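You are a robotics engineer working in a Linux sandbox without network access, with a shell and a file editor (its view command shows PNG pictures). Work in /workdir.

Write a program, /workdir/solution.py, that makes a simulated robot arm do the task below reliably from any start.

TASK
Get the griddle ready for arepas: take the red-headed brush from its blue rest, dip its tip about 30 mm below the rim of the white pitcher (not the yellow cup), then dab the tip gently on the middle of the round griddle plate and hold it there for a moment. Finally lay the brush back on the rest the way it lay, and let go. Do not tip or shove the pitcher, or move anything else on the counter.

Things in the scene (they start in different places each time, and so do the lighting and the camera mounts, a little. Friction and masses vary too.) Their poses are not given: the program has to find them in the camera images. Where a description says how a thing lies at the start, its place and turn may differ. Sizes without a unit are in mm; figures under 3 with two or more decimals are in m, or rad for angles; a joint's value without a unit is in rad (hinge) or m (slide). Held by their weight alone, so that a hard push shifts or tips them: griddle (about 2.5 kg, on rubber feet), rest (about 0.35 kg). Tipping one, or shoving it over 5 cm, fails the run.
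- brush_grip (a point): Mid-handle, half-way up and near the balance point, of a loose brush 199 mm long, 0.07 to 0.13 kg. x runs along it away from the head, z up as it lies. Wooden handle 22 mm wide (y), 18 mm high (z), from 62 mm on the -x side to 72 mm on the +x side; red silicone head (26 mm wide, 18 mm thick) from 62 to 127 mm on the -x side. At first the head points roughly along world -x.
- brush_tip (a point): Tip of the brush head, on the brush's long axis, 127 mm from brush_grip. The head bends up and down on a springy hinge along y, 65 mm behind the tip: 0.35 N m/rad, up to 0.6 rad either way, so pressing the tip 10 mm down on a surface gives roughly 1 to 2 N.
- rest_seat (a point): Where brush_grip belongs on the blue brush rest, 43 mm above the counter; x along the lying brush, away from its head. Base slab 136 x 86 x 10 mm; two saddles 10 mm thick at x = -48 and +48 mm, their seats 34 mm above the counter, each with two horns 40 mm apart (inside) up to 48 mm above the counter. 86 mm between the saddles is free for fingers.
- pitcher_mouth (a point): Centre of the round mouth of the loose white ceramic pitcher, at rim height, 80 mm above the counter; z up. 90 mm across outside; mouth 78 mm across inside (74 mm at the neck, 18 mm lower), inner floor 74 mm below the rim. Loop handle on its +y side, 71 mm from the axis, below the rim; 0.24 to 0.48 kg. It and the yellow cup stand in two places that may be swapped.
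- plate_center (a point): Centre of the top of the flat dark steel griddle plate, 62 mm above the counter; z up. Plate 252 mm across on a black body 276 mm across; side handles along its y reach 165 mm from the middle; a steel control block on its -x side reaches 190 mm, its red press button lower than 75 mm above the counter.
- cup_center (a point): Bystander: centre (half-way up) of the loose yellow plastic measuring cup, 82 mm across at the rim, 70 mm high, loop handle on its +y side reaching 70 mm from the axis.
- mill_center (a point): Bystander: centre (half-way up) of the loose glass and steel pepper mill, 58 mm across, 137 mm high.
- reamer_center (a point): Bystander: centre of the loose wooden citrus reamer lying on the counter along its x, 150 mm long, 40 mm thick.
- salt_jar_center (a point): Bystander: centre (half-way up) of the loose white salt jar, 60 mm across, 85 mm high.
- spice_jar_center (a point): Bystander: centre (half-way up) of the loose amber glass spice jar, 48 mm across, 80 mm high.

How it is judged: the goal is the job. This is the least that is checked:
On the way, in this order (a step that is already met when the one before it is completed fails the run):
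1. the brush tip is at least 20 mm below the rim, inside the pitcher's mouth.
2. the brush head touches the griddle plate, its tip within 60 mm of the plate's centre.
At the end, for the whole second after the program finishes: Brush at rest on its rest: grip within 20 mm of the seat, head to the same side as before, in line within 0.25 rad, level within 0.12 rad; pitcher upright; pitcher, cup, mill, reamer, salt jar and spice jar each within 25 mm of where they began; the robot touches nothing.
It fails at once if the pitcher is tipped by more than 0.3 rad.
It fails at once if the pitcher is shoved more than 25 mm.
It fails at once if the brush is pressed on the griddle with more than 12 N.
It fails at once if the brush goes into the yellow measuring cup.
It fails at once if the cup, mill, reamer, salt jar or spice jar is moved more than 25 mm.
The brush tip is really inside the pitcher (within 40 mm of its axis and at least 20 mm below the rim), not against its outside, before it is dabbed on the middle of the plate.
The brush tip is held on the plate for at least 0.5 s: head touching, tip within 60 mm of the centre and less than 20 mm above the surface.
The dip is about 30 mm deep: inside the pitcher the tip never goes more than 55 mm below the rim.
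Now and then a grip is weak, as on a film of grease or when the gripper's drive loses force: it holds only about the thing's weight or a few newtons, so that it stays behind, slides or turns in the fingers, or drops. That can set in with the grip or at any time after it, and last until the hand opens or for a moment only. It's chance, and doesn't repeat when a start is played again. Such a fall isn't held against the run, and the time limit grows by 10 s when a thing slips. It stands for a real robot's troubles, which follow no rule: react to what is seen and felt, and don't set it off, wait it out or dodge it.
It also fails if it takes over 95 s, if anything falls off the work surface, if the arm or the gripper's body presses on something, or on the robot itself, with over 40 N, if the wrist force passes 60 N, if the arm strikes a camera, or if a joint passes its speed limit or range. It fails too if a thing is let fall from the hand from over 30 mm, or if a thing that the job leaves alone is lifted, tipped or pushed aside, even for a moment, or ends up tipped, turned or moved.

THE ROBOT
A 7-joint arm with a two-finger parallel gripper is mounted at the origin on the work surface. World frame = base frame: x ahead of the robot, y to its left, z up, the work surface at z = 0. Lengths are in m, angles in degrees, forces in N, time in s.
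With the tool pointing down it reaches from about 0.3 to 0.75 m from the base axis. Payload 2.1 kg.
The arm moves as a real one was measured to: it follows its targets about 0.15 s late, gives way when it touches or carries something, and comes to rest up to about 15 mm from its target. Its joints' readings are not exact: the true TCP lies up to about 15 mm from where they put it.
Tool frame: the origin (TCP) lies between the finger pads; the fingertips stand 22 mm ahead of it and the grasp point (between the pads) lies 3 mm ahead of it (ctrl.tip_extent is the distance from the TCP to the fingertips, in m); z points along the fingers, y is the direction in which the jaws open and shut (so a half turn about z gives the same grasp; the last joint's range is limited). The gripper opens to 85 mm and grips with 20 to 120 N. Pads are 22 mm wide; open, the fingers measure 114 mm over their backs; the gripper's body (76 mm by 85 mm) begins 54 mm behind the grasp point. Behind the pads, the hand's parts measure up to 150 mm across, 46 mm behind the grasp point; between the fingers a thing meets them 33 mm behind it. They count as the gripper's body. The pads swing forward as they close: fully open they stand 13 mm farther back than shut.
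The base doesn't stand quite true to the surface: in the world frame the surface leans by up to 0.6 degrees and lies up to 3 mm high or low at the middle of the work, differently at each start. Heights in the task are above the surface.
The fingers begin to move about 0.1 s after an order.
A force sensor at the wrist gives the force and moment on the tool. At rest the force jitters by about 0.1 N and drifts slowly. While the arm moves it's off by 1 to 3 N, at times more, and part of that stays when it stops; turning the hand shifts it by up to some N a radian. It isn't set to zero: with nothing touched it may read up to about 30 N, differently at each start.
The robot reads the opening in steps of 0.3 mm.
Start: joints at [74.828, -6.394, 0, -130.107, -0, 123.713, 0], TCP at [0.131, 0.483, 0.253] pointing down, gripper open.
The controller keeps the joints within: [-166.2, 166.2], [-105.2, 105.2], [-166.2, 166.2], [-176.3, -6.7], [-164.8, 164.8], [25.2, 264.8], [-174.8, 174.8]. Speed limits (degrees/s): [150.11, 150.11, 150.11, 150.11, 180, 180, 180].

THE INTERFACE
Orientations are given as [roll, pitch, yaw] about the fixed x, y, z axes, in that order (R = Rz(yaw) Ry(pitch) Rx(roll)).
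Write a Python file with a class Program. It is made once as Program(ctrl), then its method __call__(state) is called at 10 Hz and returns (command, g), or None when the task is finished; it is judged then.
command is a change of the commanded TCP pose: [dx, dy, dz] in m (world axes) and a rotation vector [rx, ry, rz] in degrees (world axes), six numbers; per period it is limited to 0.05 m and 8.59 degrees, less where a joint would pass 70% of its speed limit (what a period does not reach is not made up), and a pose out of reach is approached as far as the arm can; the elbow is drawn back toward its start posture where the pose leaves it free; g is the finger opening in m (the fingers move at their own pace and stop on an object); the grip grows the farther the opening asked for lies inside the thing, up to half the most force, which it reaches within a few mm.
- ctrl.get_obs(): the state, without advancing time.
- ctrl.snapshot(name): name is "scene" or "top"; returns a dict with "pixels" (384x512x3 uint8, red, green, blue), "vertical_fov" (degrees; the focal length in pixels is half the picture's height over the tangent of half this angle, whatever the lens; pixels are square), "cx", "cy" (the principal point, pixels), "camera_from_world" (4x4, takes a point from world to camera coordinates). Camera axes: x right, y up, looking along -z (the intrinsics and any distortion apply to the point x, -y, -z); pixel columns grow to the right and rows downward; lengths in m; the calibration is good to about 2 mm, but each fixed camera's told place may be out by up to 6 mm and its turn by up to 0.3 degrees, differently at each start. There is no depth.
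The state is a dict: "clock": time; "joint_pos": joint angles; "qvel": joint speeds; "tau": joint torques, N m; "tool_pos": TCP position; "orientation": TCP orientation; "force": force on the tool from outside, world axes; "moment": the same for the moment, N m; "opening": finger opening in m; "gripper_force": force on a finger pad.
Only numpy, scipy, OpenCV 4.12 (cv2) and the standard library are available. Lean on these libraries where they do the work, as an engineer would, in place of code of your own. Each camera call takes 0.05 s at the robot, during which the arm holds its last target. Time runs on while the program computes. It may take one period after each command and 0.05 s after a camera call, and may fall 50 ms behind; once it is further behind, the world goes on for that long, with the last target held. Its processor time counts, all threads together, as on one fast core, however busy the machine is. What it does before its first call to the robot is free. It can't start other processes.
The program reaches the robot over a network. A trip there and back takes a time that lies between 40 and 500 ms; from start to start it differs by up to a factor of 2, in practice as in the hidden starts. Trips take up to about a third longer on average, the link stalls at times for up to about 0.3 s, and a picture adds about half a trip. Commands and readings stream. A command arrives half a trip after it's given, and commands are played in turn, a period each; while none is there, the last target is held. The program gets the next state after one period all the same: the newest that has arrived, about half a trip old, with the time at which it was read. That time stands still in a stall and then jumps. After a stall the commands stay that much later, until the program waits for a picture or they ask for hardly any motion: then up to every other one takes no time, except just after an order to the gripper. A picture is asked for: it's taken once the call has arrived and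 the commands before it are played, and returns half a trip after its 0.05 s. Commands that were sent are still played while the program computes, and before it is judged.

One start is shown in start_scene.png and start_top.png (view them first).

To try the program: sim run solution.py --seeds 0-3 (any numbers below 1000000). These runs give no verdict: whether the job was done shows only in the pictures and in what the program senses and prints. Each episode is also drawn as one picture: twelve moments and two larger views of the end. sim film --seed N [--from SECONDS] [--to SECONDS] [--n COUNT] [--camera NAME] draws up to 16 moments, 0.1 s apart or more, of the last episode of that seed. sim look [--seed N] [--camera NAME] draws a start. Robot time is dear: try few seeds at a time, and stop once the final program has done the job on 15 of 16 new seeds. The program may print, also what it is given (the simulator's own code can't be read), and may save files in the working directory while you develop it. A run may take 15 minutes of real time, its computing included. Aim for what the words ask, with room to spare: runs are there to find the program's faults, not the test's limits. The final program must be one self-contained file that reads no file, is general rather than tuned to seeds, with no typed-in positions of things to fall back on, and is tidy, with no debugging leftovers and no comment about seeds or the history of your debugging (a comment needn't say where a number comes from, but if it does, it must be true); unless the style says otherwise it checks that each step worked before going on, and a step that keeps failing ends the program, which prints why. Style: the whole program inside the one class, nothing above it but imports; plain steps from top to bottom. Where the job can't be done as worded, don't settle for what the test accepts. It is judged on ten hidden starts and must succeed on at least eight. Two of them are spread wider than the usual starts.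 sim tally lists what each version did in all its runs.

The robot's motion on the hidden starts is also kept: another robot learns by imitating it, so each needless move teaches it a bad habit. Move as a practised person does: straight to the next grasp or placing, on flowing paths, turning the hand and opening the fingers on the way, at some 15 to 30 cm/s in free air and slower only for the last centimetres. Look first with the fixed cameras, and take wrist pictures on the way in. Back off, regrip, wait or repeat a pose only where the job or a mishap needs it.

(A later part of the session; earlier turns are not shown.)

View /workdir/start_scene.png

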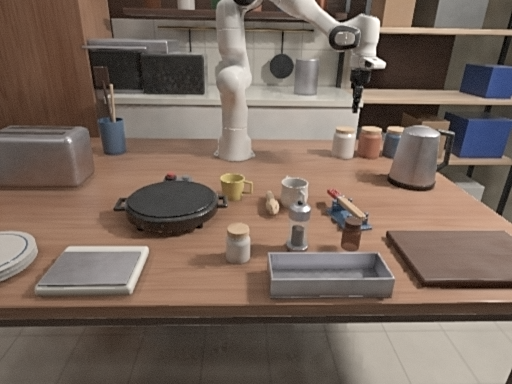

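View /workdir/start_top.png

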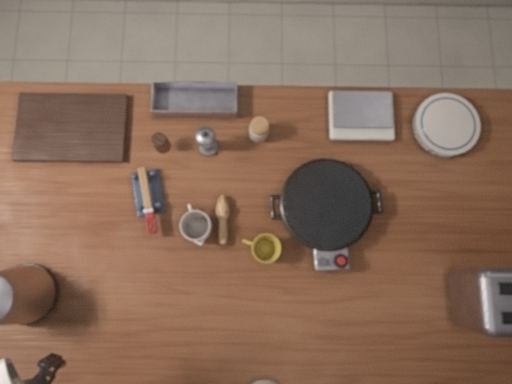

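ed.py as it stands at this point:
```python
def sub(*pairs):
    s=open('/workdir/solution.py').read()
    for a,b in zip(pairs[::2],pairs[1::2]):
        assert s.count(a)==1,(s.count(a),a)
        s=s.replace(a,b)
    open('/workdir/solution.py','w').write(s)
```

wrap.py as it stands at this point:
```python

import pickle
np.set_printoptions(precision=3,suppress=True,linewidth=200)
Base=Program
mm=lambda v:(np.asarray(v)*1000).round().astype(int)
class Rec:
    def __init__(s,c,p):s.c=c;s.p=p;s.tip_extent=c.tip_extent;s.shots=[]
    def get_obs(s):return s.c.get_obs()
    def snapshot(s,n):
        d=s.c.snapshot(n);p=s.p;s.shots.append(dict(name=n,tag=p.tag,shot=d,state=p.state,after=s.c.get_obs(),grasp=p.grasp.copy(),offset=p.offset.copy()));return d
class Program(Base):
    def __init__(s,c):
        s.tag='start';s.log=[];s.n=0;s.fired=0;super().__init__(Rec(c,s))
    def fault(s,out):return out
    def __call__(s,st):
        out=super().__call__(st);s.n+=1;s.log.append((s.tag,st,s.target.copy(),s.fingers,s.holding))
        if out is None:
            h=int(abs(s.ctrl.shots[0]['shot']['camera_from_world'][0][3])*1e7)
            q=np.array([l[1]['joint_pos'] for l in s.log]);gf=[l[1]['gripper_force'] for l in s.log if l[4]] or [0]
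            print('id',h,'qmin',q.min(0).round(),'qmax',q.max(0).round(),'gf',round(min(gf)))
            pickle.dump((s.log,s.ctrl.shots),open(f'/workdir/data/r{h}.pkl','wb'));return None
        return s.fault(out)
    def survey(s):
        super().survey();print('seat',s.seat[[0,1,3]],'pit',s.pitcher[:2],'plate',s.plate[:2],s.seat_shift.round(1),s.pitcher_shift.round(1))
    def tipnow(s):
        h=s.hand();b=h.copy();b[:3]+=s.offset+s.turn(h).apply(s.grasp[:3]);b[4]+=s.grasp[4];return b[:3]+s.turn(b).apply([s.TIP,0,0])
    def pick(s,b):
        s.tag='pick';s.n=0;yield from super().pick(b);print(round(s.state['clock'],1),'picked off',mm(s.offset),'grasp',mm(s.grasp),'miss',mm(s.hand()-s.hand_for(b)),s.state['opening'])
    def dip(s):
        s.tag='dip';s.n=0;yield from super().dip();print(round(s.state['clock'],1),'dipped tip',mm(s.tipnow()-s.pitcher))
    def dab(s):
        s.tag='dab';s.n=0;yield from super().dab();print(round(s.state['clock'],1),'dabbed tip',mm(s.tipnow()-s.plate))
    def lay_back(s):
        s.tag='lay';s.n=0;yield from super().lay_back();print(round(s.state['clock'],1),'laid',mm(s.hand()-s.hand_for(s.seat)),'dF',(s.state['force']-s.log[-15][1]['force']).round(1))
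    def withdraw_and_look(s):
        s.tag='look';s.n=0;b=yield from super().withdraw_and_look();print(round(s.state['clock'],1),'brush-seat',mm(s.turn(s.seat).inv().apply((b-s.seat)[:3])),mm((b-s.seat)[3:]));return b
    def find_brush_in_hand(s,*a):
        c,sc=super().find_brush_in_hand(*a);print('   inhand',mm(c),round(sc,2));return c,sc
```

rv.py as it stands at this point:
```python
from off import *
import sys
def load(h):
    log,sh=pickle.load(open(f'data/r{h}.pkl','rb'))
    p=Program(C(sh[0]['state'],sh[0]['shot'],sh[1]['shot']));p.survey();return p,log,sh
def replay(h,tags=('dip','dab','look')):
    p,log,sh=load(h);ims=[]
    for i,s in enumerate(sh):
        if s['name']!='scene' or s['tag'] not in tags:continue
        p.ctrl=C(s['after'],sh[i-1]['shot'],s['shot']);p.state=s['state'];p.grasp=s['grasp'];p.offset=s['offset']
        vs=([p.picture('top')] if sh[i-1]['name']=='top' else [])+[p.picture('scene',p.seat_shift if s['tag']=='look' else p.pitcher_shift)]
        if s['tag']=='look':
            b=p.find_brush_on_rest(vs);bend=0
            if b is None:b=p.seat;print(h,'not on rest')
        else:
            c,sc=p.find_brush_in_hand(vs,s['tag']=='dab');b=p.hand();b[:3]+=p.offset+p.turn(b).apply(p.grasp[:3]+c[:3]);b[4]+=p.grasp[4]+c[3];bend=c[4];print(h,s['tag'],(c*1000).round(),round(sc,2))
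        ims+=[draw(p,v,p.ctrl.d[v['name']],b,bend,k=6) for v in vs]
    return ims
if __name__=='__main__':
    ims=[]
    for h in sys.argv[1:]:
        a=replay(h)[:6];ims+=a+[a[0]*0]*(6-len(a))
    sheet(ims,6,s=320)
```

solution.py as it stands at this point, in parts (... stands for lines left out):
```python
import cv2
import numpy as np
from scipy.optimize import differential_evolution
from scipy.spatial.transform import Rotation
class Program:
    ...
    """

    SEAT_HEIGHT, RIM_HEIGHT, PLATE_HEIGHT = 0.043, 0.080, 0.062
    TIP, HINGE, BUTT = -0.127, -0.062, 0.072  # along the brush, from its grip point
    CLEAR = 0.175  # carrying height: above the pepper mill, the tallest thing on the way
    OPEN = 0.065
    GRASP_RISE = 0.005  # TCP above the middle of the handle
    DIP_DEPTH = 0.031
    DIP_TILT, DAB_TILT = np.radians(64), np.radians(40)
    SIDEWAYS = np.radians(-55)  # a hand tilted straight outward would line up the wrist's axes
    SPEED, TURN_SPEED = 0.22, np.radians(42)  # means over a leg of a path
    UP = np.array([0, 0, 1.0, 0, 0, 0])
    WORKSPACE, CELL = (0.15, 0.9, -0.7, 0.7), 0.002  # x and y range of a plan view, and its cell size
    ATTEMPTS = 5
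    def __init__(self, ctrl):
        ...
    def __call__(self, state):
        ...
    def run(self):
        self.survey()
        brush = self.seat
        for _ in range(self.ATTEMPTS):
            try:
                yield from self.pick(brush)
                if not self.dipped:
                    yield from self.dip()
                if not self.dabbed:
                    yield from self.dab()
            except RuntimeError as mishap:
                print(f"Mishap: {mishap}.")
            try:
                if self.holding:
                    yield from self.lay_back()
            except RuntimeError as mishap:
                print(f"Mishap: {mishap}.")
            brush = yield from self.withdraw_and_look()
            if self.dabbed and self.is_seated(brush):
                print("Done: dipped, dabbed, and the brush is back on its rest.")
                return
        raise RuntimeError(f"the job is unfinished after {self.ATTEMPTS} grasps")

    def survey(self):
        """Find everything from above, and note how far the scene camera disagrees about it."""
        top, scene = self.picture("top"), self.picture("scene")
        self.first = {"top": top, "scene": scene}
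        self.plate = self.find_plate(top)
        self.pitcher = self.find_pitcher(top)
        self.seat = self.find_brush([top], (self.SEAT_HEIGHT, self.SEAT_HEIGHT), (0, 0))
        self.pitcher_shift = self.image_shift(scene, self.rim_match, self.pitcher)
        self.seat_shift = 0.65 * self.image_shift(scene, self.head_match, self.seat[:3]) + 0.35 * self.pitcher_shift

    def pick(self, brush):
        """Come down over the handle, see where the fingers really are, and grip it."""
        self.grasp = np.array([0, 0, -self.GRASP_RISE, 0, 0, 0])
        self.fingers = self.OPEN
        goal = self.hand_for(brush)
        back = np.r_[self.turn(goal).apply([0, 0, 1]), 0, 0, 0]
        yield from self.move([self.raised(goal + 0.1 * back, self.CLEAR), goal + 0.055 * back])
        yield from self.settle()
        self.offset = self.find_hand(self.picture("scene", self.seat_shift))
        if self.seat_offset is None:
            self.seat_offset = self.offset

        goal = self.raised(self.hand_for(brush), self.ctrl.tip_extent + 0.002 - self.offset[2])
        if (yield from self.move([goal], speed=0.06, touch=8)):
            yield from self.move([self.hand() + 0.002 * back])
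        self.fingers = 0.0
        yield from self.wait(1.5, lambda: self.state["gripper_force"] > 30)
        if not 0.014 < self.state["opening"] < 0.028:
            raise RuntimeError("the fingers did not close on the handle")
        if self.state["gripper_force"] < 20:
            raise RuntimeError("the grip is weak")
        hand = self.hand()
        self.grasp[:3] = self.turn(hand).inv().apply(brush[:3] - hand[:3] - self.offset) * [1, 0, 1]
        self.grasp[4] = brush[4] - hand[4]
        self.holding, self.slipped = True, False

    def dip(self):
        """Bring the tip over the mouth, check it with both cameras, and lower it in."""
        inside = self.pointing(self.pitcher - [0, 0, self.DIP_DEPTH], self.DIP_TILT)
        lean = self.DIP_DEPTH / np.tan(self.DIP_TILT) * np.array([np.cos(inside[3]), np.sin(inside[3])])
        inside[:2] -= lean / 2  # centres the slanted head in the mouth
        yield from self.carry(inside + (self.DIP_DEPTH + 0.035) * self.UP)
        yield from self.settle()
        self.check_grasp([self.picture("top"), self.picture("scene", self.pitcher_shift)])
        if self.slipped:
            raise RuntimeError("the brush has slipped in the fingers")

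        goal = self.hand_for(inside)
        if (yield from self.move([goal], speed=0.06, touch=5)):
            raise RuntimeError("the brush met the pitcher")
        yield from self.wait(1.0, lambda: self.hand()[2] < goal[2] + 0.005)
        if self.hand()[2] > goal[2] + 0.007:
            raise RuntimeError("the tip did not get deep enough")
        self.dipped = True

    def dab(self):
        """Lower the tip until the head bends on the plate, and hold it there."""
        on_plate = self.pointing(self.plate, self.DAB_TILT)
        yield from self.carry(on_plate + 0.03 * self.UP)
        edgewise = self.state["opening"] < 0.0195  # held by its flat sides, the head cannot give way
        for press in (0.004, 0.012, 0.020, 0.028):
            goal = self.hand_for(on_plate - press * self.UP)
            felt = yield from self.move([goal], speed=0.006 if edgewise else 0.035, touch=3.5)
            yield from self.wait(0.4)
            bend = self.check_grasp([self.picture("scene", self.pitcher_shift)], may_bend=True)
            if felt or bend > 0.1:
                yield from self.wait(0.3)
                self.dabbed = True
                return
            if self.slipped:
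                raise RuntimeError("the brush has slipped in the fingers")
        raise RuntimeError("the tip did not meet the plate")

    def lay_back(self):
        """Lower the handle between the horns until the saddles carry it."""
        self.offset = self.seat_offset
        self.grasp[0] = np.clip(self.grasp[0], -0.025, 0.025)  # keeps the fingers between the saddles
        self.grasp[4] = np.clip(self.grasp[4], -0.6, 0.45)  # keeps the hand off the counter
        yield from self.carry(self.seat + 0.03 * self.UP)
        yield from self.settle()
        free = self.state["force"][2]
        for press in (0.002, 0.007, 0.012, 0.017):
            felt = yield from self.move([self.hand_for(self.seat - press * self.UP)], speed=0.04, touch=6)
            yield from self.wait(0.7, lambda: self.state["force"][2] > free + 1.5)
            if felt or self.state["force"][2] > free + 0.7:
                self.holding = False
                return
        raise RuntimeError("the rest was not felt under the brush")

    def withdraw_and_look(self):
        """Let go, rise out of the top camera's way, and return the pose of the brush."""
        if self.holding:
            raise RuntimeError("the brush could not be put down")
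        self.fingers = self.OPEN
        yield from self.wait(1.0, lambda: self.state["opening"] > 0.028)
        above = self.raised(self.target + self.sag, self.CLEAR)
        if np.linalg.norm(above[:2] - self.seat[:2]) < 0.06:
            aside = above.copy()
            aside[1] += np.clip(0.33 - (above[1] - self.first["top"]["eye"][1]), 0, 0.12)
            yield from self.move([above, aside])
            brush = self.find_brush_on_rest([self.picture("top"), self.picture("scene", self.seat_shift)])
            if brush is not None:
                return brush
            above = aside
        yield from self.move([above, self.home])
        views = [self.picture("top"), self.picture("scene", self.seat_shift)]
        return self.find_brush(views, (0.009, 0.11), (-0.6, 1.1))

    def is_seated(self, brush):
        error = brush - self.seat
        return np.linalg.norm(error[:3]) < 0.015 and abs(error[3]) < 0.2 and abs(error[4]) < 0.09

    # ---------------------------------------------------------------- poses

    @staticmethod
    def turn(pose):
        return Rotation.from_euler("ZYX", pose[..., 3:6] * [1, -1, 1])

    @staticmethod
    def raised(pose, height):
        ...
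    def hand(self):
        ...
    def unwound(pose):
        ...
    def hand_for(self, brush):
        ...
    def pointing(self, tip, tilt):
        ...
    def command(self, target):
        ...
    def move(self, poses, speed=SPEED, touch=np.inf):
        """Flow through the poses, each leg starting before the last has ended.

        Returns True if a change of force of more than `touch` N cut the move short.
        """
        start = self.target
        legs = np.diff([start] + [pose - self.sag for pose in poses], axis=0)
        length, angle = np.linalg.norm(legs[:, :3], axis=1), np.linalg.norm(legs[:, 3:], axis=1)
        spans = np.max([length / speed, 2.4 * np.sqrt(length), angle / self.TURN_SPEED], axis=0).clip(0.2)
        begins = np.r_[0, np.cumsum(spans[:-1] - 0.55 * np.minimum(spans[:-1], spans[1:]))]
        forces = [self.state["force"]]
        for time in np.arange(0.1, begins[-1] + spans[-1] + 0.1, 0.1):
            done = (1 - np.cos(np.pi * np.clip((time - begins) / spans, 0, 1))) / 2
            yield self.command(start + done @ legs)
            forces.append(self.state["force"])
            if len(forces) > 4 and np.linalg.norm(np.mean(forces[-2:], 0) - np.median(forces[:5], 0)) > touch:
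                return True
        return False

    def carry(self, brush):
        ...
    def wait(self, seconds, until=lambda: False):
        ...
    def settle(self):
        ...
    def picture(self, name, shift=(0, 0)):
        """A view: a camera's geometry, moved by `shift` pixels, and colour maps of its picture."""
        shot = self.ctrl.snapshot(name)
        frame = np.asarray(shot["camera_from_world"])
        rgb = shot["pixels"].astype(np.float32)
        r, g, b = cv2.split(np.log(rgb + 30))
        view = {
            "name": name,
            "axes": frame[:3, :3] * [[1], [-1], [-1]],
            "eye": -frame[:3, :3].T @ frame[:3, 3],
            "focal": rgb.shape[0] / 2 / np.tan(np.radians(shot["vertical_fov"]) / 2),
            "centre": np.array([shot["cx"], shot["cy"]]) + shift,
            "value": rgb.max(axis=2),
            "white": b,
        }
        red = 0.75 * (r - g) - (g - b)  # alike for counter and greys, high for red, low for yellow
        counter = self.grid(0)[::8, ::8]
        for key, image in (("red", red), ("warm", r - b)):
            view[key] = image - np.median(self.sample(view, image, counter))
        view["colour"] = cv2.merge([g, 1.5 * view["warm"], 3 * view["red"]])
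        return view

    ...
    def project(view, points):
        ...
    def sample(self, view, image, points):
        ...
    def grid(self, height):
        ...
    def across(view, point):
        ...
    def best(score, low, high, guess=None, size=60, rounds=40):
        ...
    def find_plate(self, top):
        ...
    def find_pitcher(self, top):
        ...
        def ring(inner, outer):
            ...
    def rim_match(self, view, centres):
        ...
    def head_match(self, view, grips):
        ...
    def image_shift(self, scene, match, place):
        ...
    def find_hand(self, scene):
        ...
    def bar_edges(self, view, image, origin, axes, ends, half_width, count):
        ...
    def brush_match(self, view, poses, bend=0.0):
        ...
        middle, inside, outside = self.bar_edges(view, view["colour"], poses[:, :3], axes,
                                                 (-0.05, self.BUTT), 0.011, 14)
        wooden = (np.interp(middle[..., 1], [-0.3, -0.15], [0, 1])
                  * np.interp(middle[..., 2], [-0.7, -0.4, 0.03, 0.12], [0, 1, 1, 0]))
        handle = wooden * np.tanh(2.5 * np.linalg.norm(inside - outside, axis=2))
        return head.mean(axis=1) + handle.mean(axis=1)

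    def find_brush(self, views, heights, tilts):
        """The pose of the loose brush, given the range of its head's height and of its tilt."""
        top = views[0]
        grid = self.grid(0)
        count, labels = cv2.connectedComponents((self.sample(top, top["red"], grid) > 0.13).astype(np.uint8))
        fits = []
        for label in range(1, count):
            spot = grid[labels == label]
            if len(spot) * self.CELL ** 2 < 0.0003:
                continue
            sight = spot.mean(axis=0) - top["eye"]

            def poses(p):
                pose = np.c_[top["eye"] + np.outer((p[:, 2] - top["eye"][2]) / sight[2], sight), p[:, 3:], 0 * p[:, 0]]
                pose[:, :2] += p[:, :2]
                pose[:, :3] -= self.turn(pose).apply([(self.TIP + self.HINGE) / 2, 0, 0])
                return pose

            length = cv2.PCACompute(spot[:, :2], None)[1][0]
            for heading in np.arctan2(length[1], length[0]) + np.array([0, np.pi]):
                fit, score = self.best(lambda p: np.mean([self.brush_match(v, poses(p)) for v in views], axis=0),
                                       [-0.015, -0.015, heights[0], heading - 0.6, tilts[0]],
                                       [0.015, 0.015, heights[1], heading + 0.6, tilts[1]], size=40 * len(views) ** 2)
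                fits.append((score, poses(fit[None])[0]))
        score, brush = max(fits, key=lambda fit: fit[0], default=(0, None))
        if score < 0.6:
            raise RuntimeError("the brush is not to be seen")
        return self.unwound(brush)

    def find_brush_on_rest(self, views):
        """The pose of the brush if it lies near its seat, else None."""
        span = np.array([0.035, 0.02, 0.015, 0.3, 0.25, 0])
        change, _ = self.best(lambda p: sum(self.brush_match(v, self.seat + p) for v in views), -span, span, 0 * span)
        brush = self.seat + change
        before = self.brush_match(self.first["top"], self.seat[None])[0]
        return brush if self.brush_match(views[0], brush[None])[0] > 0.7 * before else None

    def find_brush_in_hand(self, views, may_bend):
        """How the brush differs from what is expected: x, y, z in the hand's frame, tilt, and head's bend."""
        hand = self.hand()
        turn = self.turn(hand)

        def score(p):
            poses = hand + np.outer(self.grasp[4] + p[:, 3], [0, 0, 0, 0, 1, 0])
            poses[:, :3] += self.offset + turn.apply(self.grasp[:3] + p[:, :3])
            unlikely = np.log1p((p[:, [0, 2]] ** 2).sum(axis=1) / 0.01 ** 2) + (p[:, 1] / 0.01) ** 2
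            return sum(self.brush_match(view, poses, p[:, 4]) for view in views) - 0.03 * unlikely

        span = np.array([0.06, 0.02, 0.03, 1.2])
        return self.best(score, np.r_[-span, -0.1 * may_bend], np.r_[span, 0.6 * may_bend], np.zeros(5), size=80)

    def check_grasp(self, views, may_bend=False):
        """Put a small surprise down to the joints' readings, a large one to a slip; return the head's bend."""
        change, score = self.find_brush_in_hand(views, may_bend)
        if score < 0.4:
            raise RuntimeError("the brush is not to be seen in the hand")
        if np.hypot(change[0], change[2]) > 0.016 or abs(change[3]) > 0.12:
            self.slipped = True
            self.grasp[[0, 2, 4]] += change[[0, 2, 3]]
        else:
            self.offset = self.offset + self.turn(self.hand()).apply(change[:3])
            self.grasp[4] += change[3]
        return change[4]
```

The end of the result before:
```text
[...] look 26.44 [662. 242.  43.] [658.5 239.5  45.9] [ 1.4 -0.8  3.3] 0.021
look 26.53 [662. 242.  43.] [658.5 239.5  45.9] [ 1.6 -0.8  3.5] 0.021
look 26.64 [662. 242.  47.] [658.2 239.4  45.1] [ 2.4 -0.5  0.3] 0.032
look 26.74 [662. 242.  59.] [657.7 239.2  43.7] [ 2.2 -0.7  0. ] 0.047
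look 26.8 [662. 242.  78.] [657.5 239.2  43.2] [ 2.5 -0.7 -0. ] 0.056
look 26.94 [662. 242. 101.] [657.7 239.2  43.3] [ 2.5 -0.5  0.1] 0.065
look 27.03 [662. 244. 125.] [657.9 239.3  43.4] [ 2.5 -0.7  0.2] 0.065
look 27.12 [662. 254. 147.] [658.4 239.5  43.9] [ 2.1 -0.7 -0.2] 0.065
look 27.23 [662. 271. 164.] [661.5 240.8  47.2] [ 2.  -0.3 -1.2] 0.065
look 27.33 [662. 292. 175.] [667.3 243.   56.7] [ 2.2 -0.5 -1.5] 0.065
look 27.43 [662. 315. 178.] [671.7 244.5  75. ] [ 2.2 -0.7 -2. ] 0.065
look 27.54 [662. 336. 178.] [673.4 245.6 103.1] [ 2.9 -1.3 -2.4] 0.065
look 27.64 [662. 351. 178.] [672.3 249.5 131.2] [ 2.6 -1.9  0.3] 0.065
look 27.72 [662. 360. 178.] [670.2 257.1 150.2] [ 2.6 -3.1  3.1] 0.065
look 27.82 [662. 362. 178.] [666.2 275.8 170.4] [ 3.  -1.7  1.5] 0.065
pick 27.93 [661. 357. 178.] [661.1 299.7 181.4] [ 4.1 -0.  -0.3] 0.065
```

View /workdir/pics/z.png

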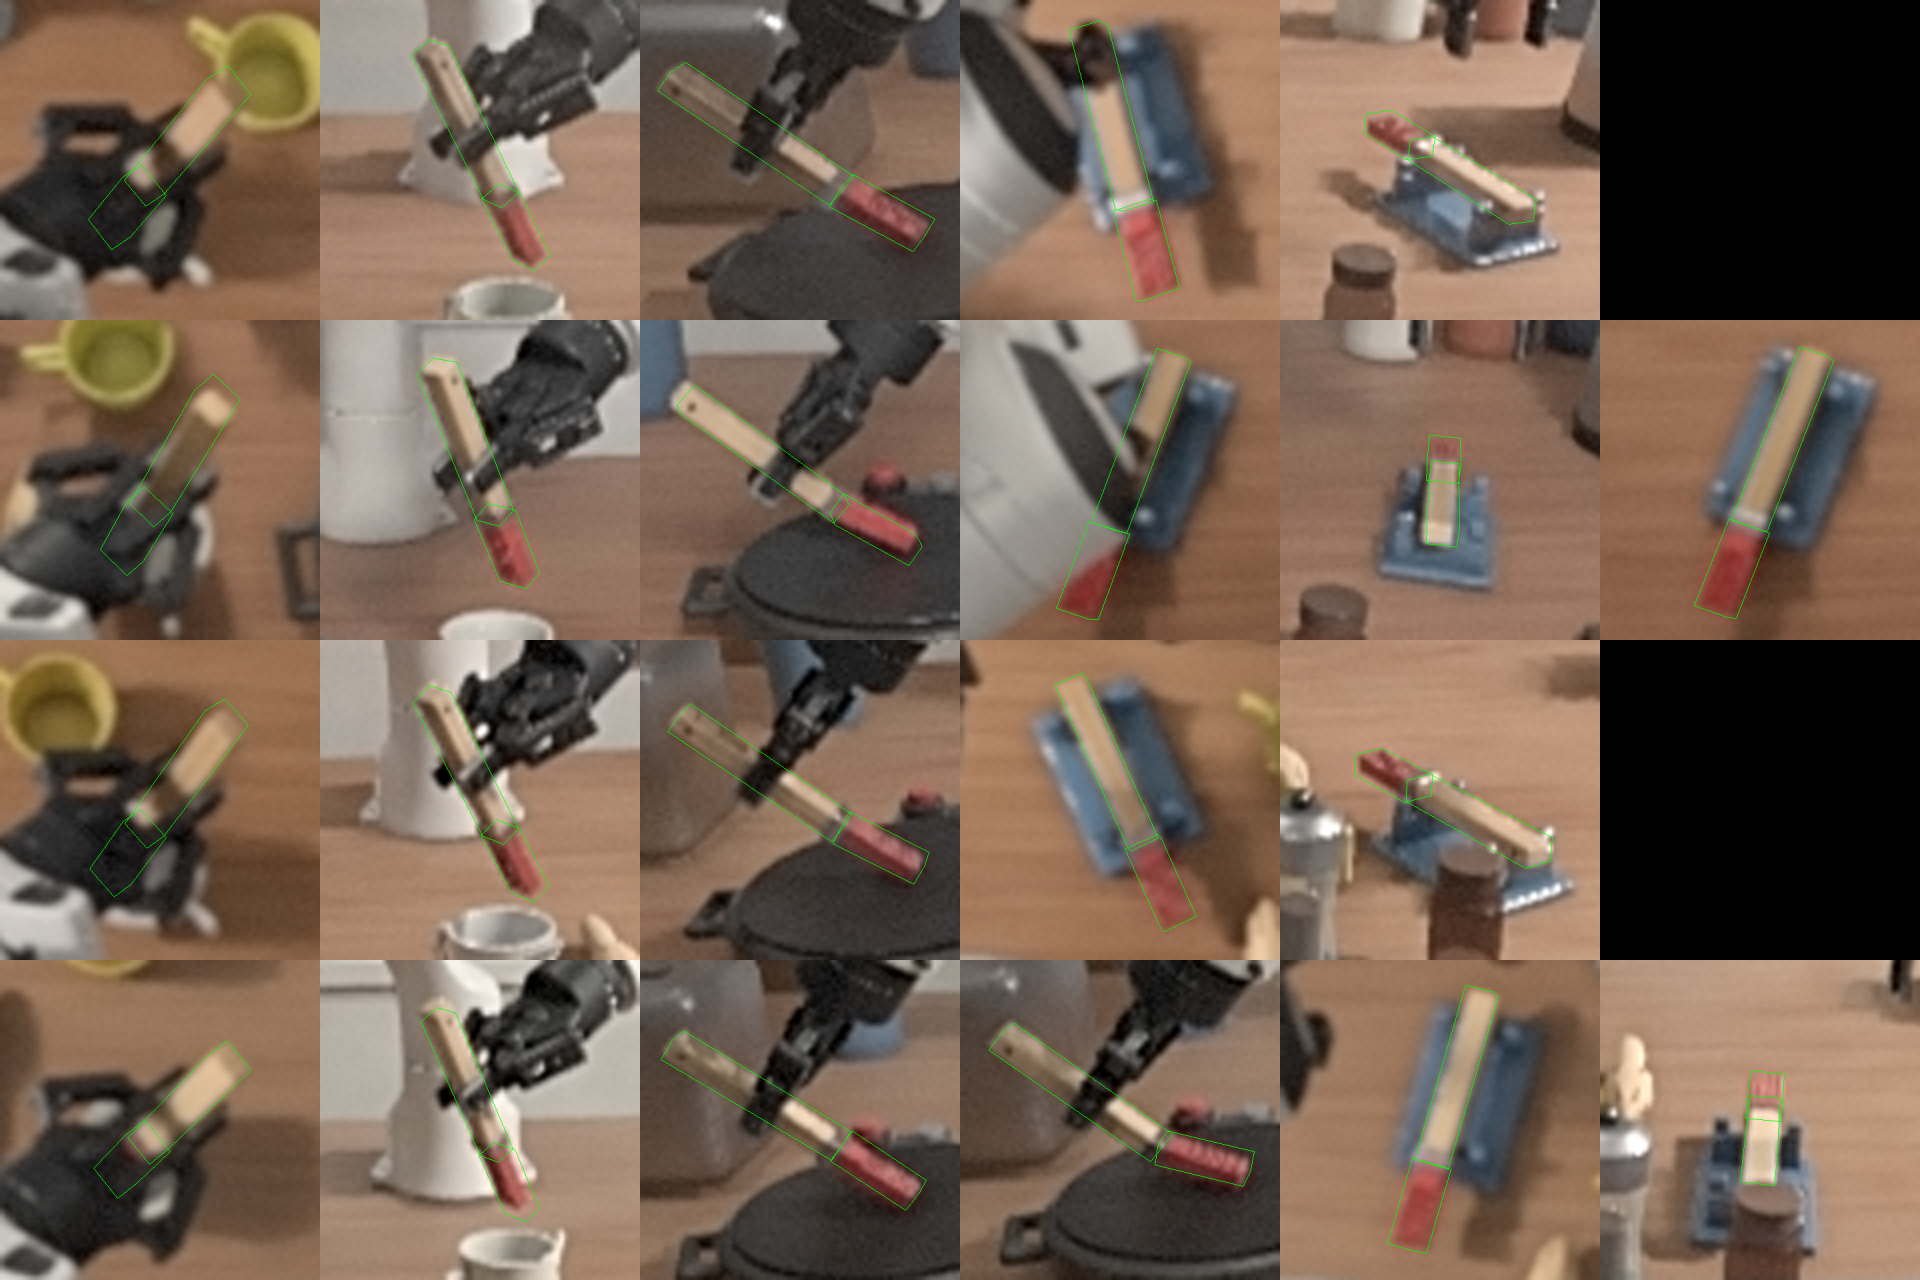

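```bash
cd /workdir; python3 - <<'E'
from ed import sub
s=open('solution.py').read()
cut=lambda a,b:s[s.index(a):s.index(b)]
sub(cut('    def find_brush(self','    def find_brush_in_hand'),'''    def find_brush(self, views, lies):
        """The pose of the loose brush. Each way it may lie is (range of head height, range of tilt, bonus)."""
        top = views[0]
        grid = self.grid(0)
        count, labels = cv2.connectedComponents((self.sample(top, top["red"], grid) > 0.13).astype(np.uint8))
        spots = [grid[labels == label] for label in range(1, count)]
        fits = []
        for spot in sorted(spots, key=len)[-3:]:
            sight = spot.mean(axis=0) - top["eye"]

            def poses(p):
                head = top["eye"] + np.outer((p[:, 2] - top["eye"][2]) / sight[2], sight) + p[:, :3] * [1, 1, 0]
                pose = np.c_[head, p[:, 3:], np.zeros(len(p))]
                pose[:, :3] -= self.turn(pose).apply([(self.TIP + self.HINGE) / 2, 0, 0])
                return pose

            def match(p):
                return np.mean([self.brush_match(view, poses(p)) for view in views], axis=0)

            length = cv2.PCACompute(spot[:, :2], None)[1][0]
            for heading in np.arctan2(length[1], length[0]) + np.array([0, np.pi]):
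                for heights, tilts, bonus in lies:
                    fit, score = self.best(match, [-0.015, -0.015, heights[0], heading - 0.6, tilts[0]],
                                           [0.015, 0.015, heights[1], heading + 0.6, tilts[1]],
                                           size=160 if np.ptp(tilts) else 50)
                    fits.append((score + bonus, poses(fit[None])[0]))
        score, brush = max(fits, key=lambda fit: fit[0], default=(0, None))
        if score < 0.6:
            raise RuntimeError("the brush is not to be seen")
        return self.unwound(brush)

    def find_seated_brush(self, top):
        """The pose of the brush if it lies on its seat, between the horns of both saddles, else None."""
        span = np.array([0.03, 0.02, 0, 0.3, 0, 0])
        change, score = self.best(lambda p: self.brush_match(top, self.seat + p), -span, span, 0 * span)
        along, across, _ = self.turn(self.seat).inv().apply(change[:3])
        seen = score > 0.6 * self.brush_match(self.first["top"], self.seat[None])[0]
        if seen and abs(along) < 0.013 and abs(across) + 0.048 * abs(change[3]) < 0.0105:
            return self.seat + change
        return None

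''',
cut('    def withdraw_and_look','    # ---------------------------------------------------------------- poses'),'''    def withdraw_and_look(self):
        """Let go and rise out of the top camera's way; return the brush's pose, and whether it is seated."""
        if self.holding:
            raise RuntimeError("the brush could not be put down")
        self.fingers = self.OPEN
        yield from self.wait(0.3)
        above = self.raised(self.target + self.sag, self.CLEAR)
        if np.linalg.norm(above[:2] - self.seat[:2]) < 0.1:
            aside = np.r_[self.seat[:2], self.CLEAR, self.seat[3:]]
            aside[1] += np.clip(0.43 - (aside[1] - self.first["top"]["eye"][1]), 0.04, 0.14)
            yield from self.move([above, aside])
            brush = self.find_seated_brush(self.picture("top"))
            if brush is not None:
                return brush, True
            above = aside
        yield from self.move([above, self.home])
        views = [self.picture("top"), self.picture("scene", self.seat_shift)]
        level = [((height, height), (0, 0), 0.1) for height in (0.009, self.SEAT_HEIGHT, self.PLATE_HEIGHT + 0.009)]
        return self.find_brush(views, level + [((0.009, 0.11), (-0.6, 1.1), 0)]), False

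''',
'''            brush = yield from self.withdraw_and_look()
            if self.dabbed and self.is_seated(brush):''','''            brush, seated = yield from self.withdraw_and_look()
            if self.dabbed and seated:''',
'self.find_brush([top], (self.SEAT_HEIGHT, self.SEAT_HEIGHT), (0, 0))','self.find_brush([top], [((self.SEAT_HEIGHT, self.SEAT_HEIGHT), (0, 0), 0)])',
'''        yield from self.settle()
        self.offset = self.find_hand(self.picture("scene", self.seat_shift))
''','''        yield from self.wait(0.3)
        self.offset = self.find_hand(self.picture("scene", self.seat_shift))
        self.sag = self.hand() - self.target
''','''        yield from self.settle()
        self.check_grasp([self.picture("top"), self.picture("scene", self.pitcher_shift)])
''','''        yield from self.wait(0.3)
        self.check_grasp([self.picture("top"), self.picture("scene", self.pitcher_shift)])
        self.sag = self.hand() - self.target
''','''        shot = self.ctrl.snapshot(name)
''','''        shot = self.ctrl.snapshot(name)
        self.state = self.ctrl.get_obs()
''','(0.004, 0.012, 0.020, 0.028)','(0.011, 0.018, 0.025)','bend > 0.1:','bend > 0.12:',
'(0.002, 0.007, 0.012, 0.017)','(0.005, 0.011, 0.017, 0.023)','DIP_DEPTH = 0.031','DIP_DEPTH = 0.032',
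'2.4 * np.sqrt','2.7 * np.sqrt',
'''            self.offset = self.offset + self.turn(self.hand()).apply(change[:3])
            self.grasp[4] += change[3]
''','''            at_tip = change[:3] + [0, 0, self.TIP * change[3]]
            self.offset = self.offset + self.turn(self.hand()).apply(at_tip)
''')
w=open('wrap.py').read()
w=w.replace("b=yield from super().withdraw_and_look()","b,ok=yield from super().withdraw_and_look()").replace("[3:]));return b","[3:]),ok);return b,ok")
open('wrap.py','w').write(w)
w=open('rv.py').read()
w=w.replace("        if s['name']!='scene' or","""        if s['tag']=='look':
            if s['name']=='top':
                p.ctrl=C(s['after'],s['shot'],None);v=p.picture('top');ims.append(draw(p,v,s['shot'],p.seat,k=6))
                a,b=sh[0]['shot']['pixels']*1.,s['shot']['pixels']*1.;ims.append(crop((128+2*(b-a)).clip(0,255).astype('u1')[...,::-1],proj(s['shot'],[.6,.15,0]),110,2))
            continue
        if s['name']!='scene' or""")
open('rv.py','w').write(w)
E
cat solution.py wrap.py > dev.py; sim run dev.py --seeds 3-8 | tee o.txt; python3 rv.py $(grep -oP '^    id \K\d+' o.txt) >/dev/null
```

View /workdir/pics/z.png

```text
seed 3: ran (26.98 s, 0.53 s of it while the program computed)
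  peaks (forces smoothed over 0.04 s; joint_speed as a share of its limit): {'wrist_N': 7.52, 'joint_speed': 0.7}
  printed:
    seat [ 0.661  0.243 -0.237] pit [0.417 0.047] plate [ 0.541 -0.324] [1.  1.6] [1.3 2.1]
    6.6 picked off [-1  2  3] grasp [ 1  0 -7  0  2  0] miss [ 0 -1  0  0  0 -2] 0.021357
       inhand [-5 -4  5 13  0] 2.03
    11.9 dipped tip [ -8   3 -29]
       inhand [ -4  -1   1 -31 160] 1.26
    17.3 dabbed tip [-2  7 -6]
    23.2 laid [-4 -1 -1 -7 -2  2] dF [-9.5 -3.5 28.3]
    25.5 brush-seat [-1  2  0] [-1  0  0] True
    Done: dipped, dabbed, and the brush is back on its rest.
    id 507931 qmin [ -13.  -21.  -20. -157.  -92.  118.   -0.] qmax [ 75.  44.  12. -78.   9. 150. 150.] gf 59
seed 4: ran (25.36 s, 0.49 s of it while the program computed)
  peaks (forces smoothed over 0.04 s; joint_speed as a share of its limit): {'wrist_N': 7.48, 'joint_speed': 0.71}
  printed:
    seat [0.551 0.279 0.492] pit [0.426 0.043] plate [ 0.567 -0.185] [-0.5 -1.7] [-0.5 -2.1]
    6.0 picked off [-1  2  4] grasp [ 1  0 -7  0  1  0] miss [-1  1  0 -7  0  8] 0.021357
       inhand [ -9  -3  10 -14   0] 1.66
    11.6 dipped tip [-11   4 -27]
       inhand [  2   1  -3 -11 276] 1.16
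    16.4 dabbed tip [ 2 -4 -7]
    21.8 laid [-2  0 -1  5  0  9] dF [-0.8  0.6  2.7]
    24.0 brush-seat [1 7 0] [-11   0   0] True
    Done: dipped, dabbed, and the brush is back on its rest.
    id 506437 qmin [  -9.  -22.  -17. -157.  -93.  121.   -5.] qmax [  75.   31.   18. -100.    7.  159.  149.] gf 59
seed 5: ran (29.26 s, 0.6 s of it while the program computed)
  peaks (forces smoothed over 0.04 s; joint_speed as a share of its limit): {'wrist_N': 5.53, 'joint_speed': 0.48}
  printed:
    seat [ 0.556  0.426 -0.1  ] pit [0.567 0.006] plate [ 0.539 -0.301] [-1.5 -0.7] [-1.2  0.5]
    6.3 picked off [0 3 2] grasp [ 0  0 -6  0  1  0] miss [ 0  0  0 -1  0 -2] 0.021357
       inhand [ -5  -1  11 -14   0] 1.91
    12.6 dipped tip [ -6   1 -27]
       inhand [  7   3  -3 -47 -98] 1.36
       inhand [  2   3  -4 -54 132] 1.43
    19.0 dabbed tip [  3  -2 -10]
    25.7 laid [-1 -2  3 -6  5  3] dF [ 0.1 -0.2  2.2]
    27.8 brush-seat [1 2 0] [-3  0  0] True
    Done: dipped, dabbed, and the brush is back on its rest.
    id 490004 qmin [ -10.   -6.  -24. -134.  -92.  123.   -0.] qmax [ 75.  43.  14. -87.   8. 153. 142.] gf 34
seed 6: ran (27.32 s, 0.61 s of it while the program computed)
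  peaks (forces smoothed over 0.04 s; joint_speed as a share of its limit): {'wrist_N': 4.74, 'joint_speed': 0.31}
  printed:
    seat [ 0.533  0.416 -0.432] pit [ 0.701 -0.01 ] plate [ 0.412 -0.222] [-0.2 -0.4] [-0.4  0.9]
    6.4 picked off [0 1 2] grasp [ 1  0 -6  0  7  0] miss [ 0  0  0 -3  0  0] 0.021357
       inhand [ 0  3 10 17  0] 1.44
    12.4 dipped tip [ -7   4 -30]
       inhand [  2  -1   1 -60 216] 1.1
    17.7 dabbed tip [-1  4  1]
    23.7 laid [-1 -1  2 -9  2  6] dF [-1.8 -1.3  7. ]
    25.8 brush-seat [0 1 0] [-7  0  0] True
    Done: dipped, dabbed, and the brush is back on its rest.
    id 280142 qmin [ -18.  -16.  -32. -149.  -79.  124.   -0.] qmax [ 75.  39.  16. -94.   7. 150. 130.] gf 24
seed 7: ran (25.84 s, 0.48 s of it while the program computed)
  peaks (forces smoothed over 0.04 s; joint_speed as a share of its limit): {'wrist_N': 13.77, 'joint_speed': 0.71}
  printed:
    seat [0.589 0.381 0.491] pit [0.47  0.072] plate [ 0.503 -0.213] [ 0.8 -0.7] [ 1.7 -1. ]
    6.0 picked off [-1  3  4] grasp [ 1  0 -6  0  3  0] miss [ 0  0  0 -1  0  1] 0.021357
       inhand [-10  -3  10 -13   0] 1.84
    11.8 dipped tip [ -9   4 -29]
       inhand [  1  -1   0  -6 158] 1.27
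    16.6 dabbed tip [-1 -3 -6]
    22.3 laid [ -5  -2  11 -34  -1  41] dF [-2.2 -4.3 14.2]
    24.4 brush-seat [-1  7  0] [21  0  0] True
    Done: dipped, dabbed, and the brush is back on its rest.
    id 453930 qmin [ -10.  -12.  -21. -148.  -94.  120.   -2.] qmax [ 75.  43.  12. -83.   7. 154. 147.] gf 58
seed 8: ran (27.01 s, 0.54 s of it while the program computed)
  peaks (forces smoothed over 0.04 s; joint_speed as a share of its limit): {'wrist_N': 7.5, 'joint_speed': 0.52}
  printed:
    seat [ 0.507  0.346 -0.21 ] pit [0.592 0.05 ] plate [ 0.47  -0.238] [1.  2.3] [1.6 2.4]
    6.3 picked off [-1  1  5] grasp [ 2  0 -7  0  6  0] miss [ 0  0  0 -4  0  4] 0.021357
       inhand [-6  1  5 42  0] 1.56
    11.9 dipped tip [ -8   3 -30]
       inhand [  0  -1   8   3 209] 1.28
    16.9 dabbed tip [-4  2 -1]
    23.3 laid [-1 -1 -1  0  2  0] dF [ 0.  -0.2  2.2]
    25.6 brush-seat [-1  0  0] [3 0 0] True
    Done: dipped, dabbed, and the brush is back on its rest.
    id 151144 qmin [ -14.  -11.  -26. -145.  -89.  124.   -0.] qmax [  75.   31.   12. -102.    6.  149.  140.] gf 58
seed 3 drawn, picture: /workdir/pics/film_26_3.png
seed 4 drawn, picture: /workdir/pics/film_26_4.png
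seed 5 drawn, picture: /workdir/pics/film_26_5.png
seed 6 drawn, picture: /workdir/pics/film_26_6.png
seed 7 drawn, picture: /workdir/pics/film_26_7.png
seed 8 drawn, picture: /workdir/pics/film_26_8.png
6 run
```

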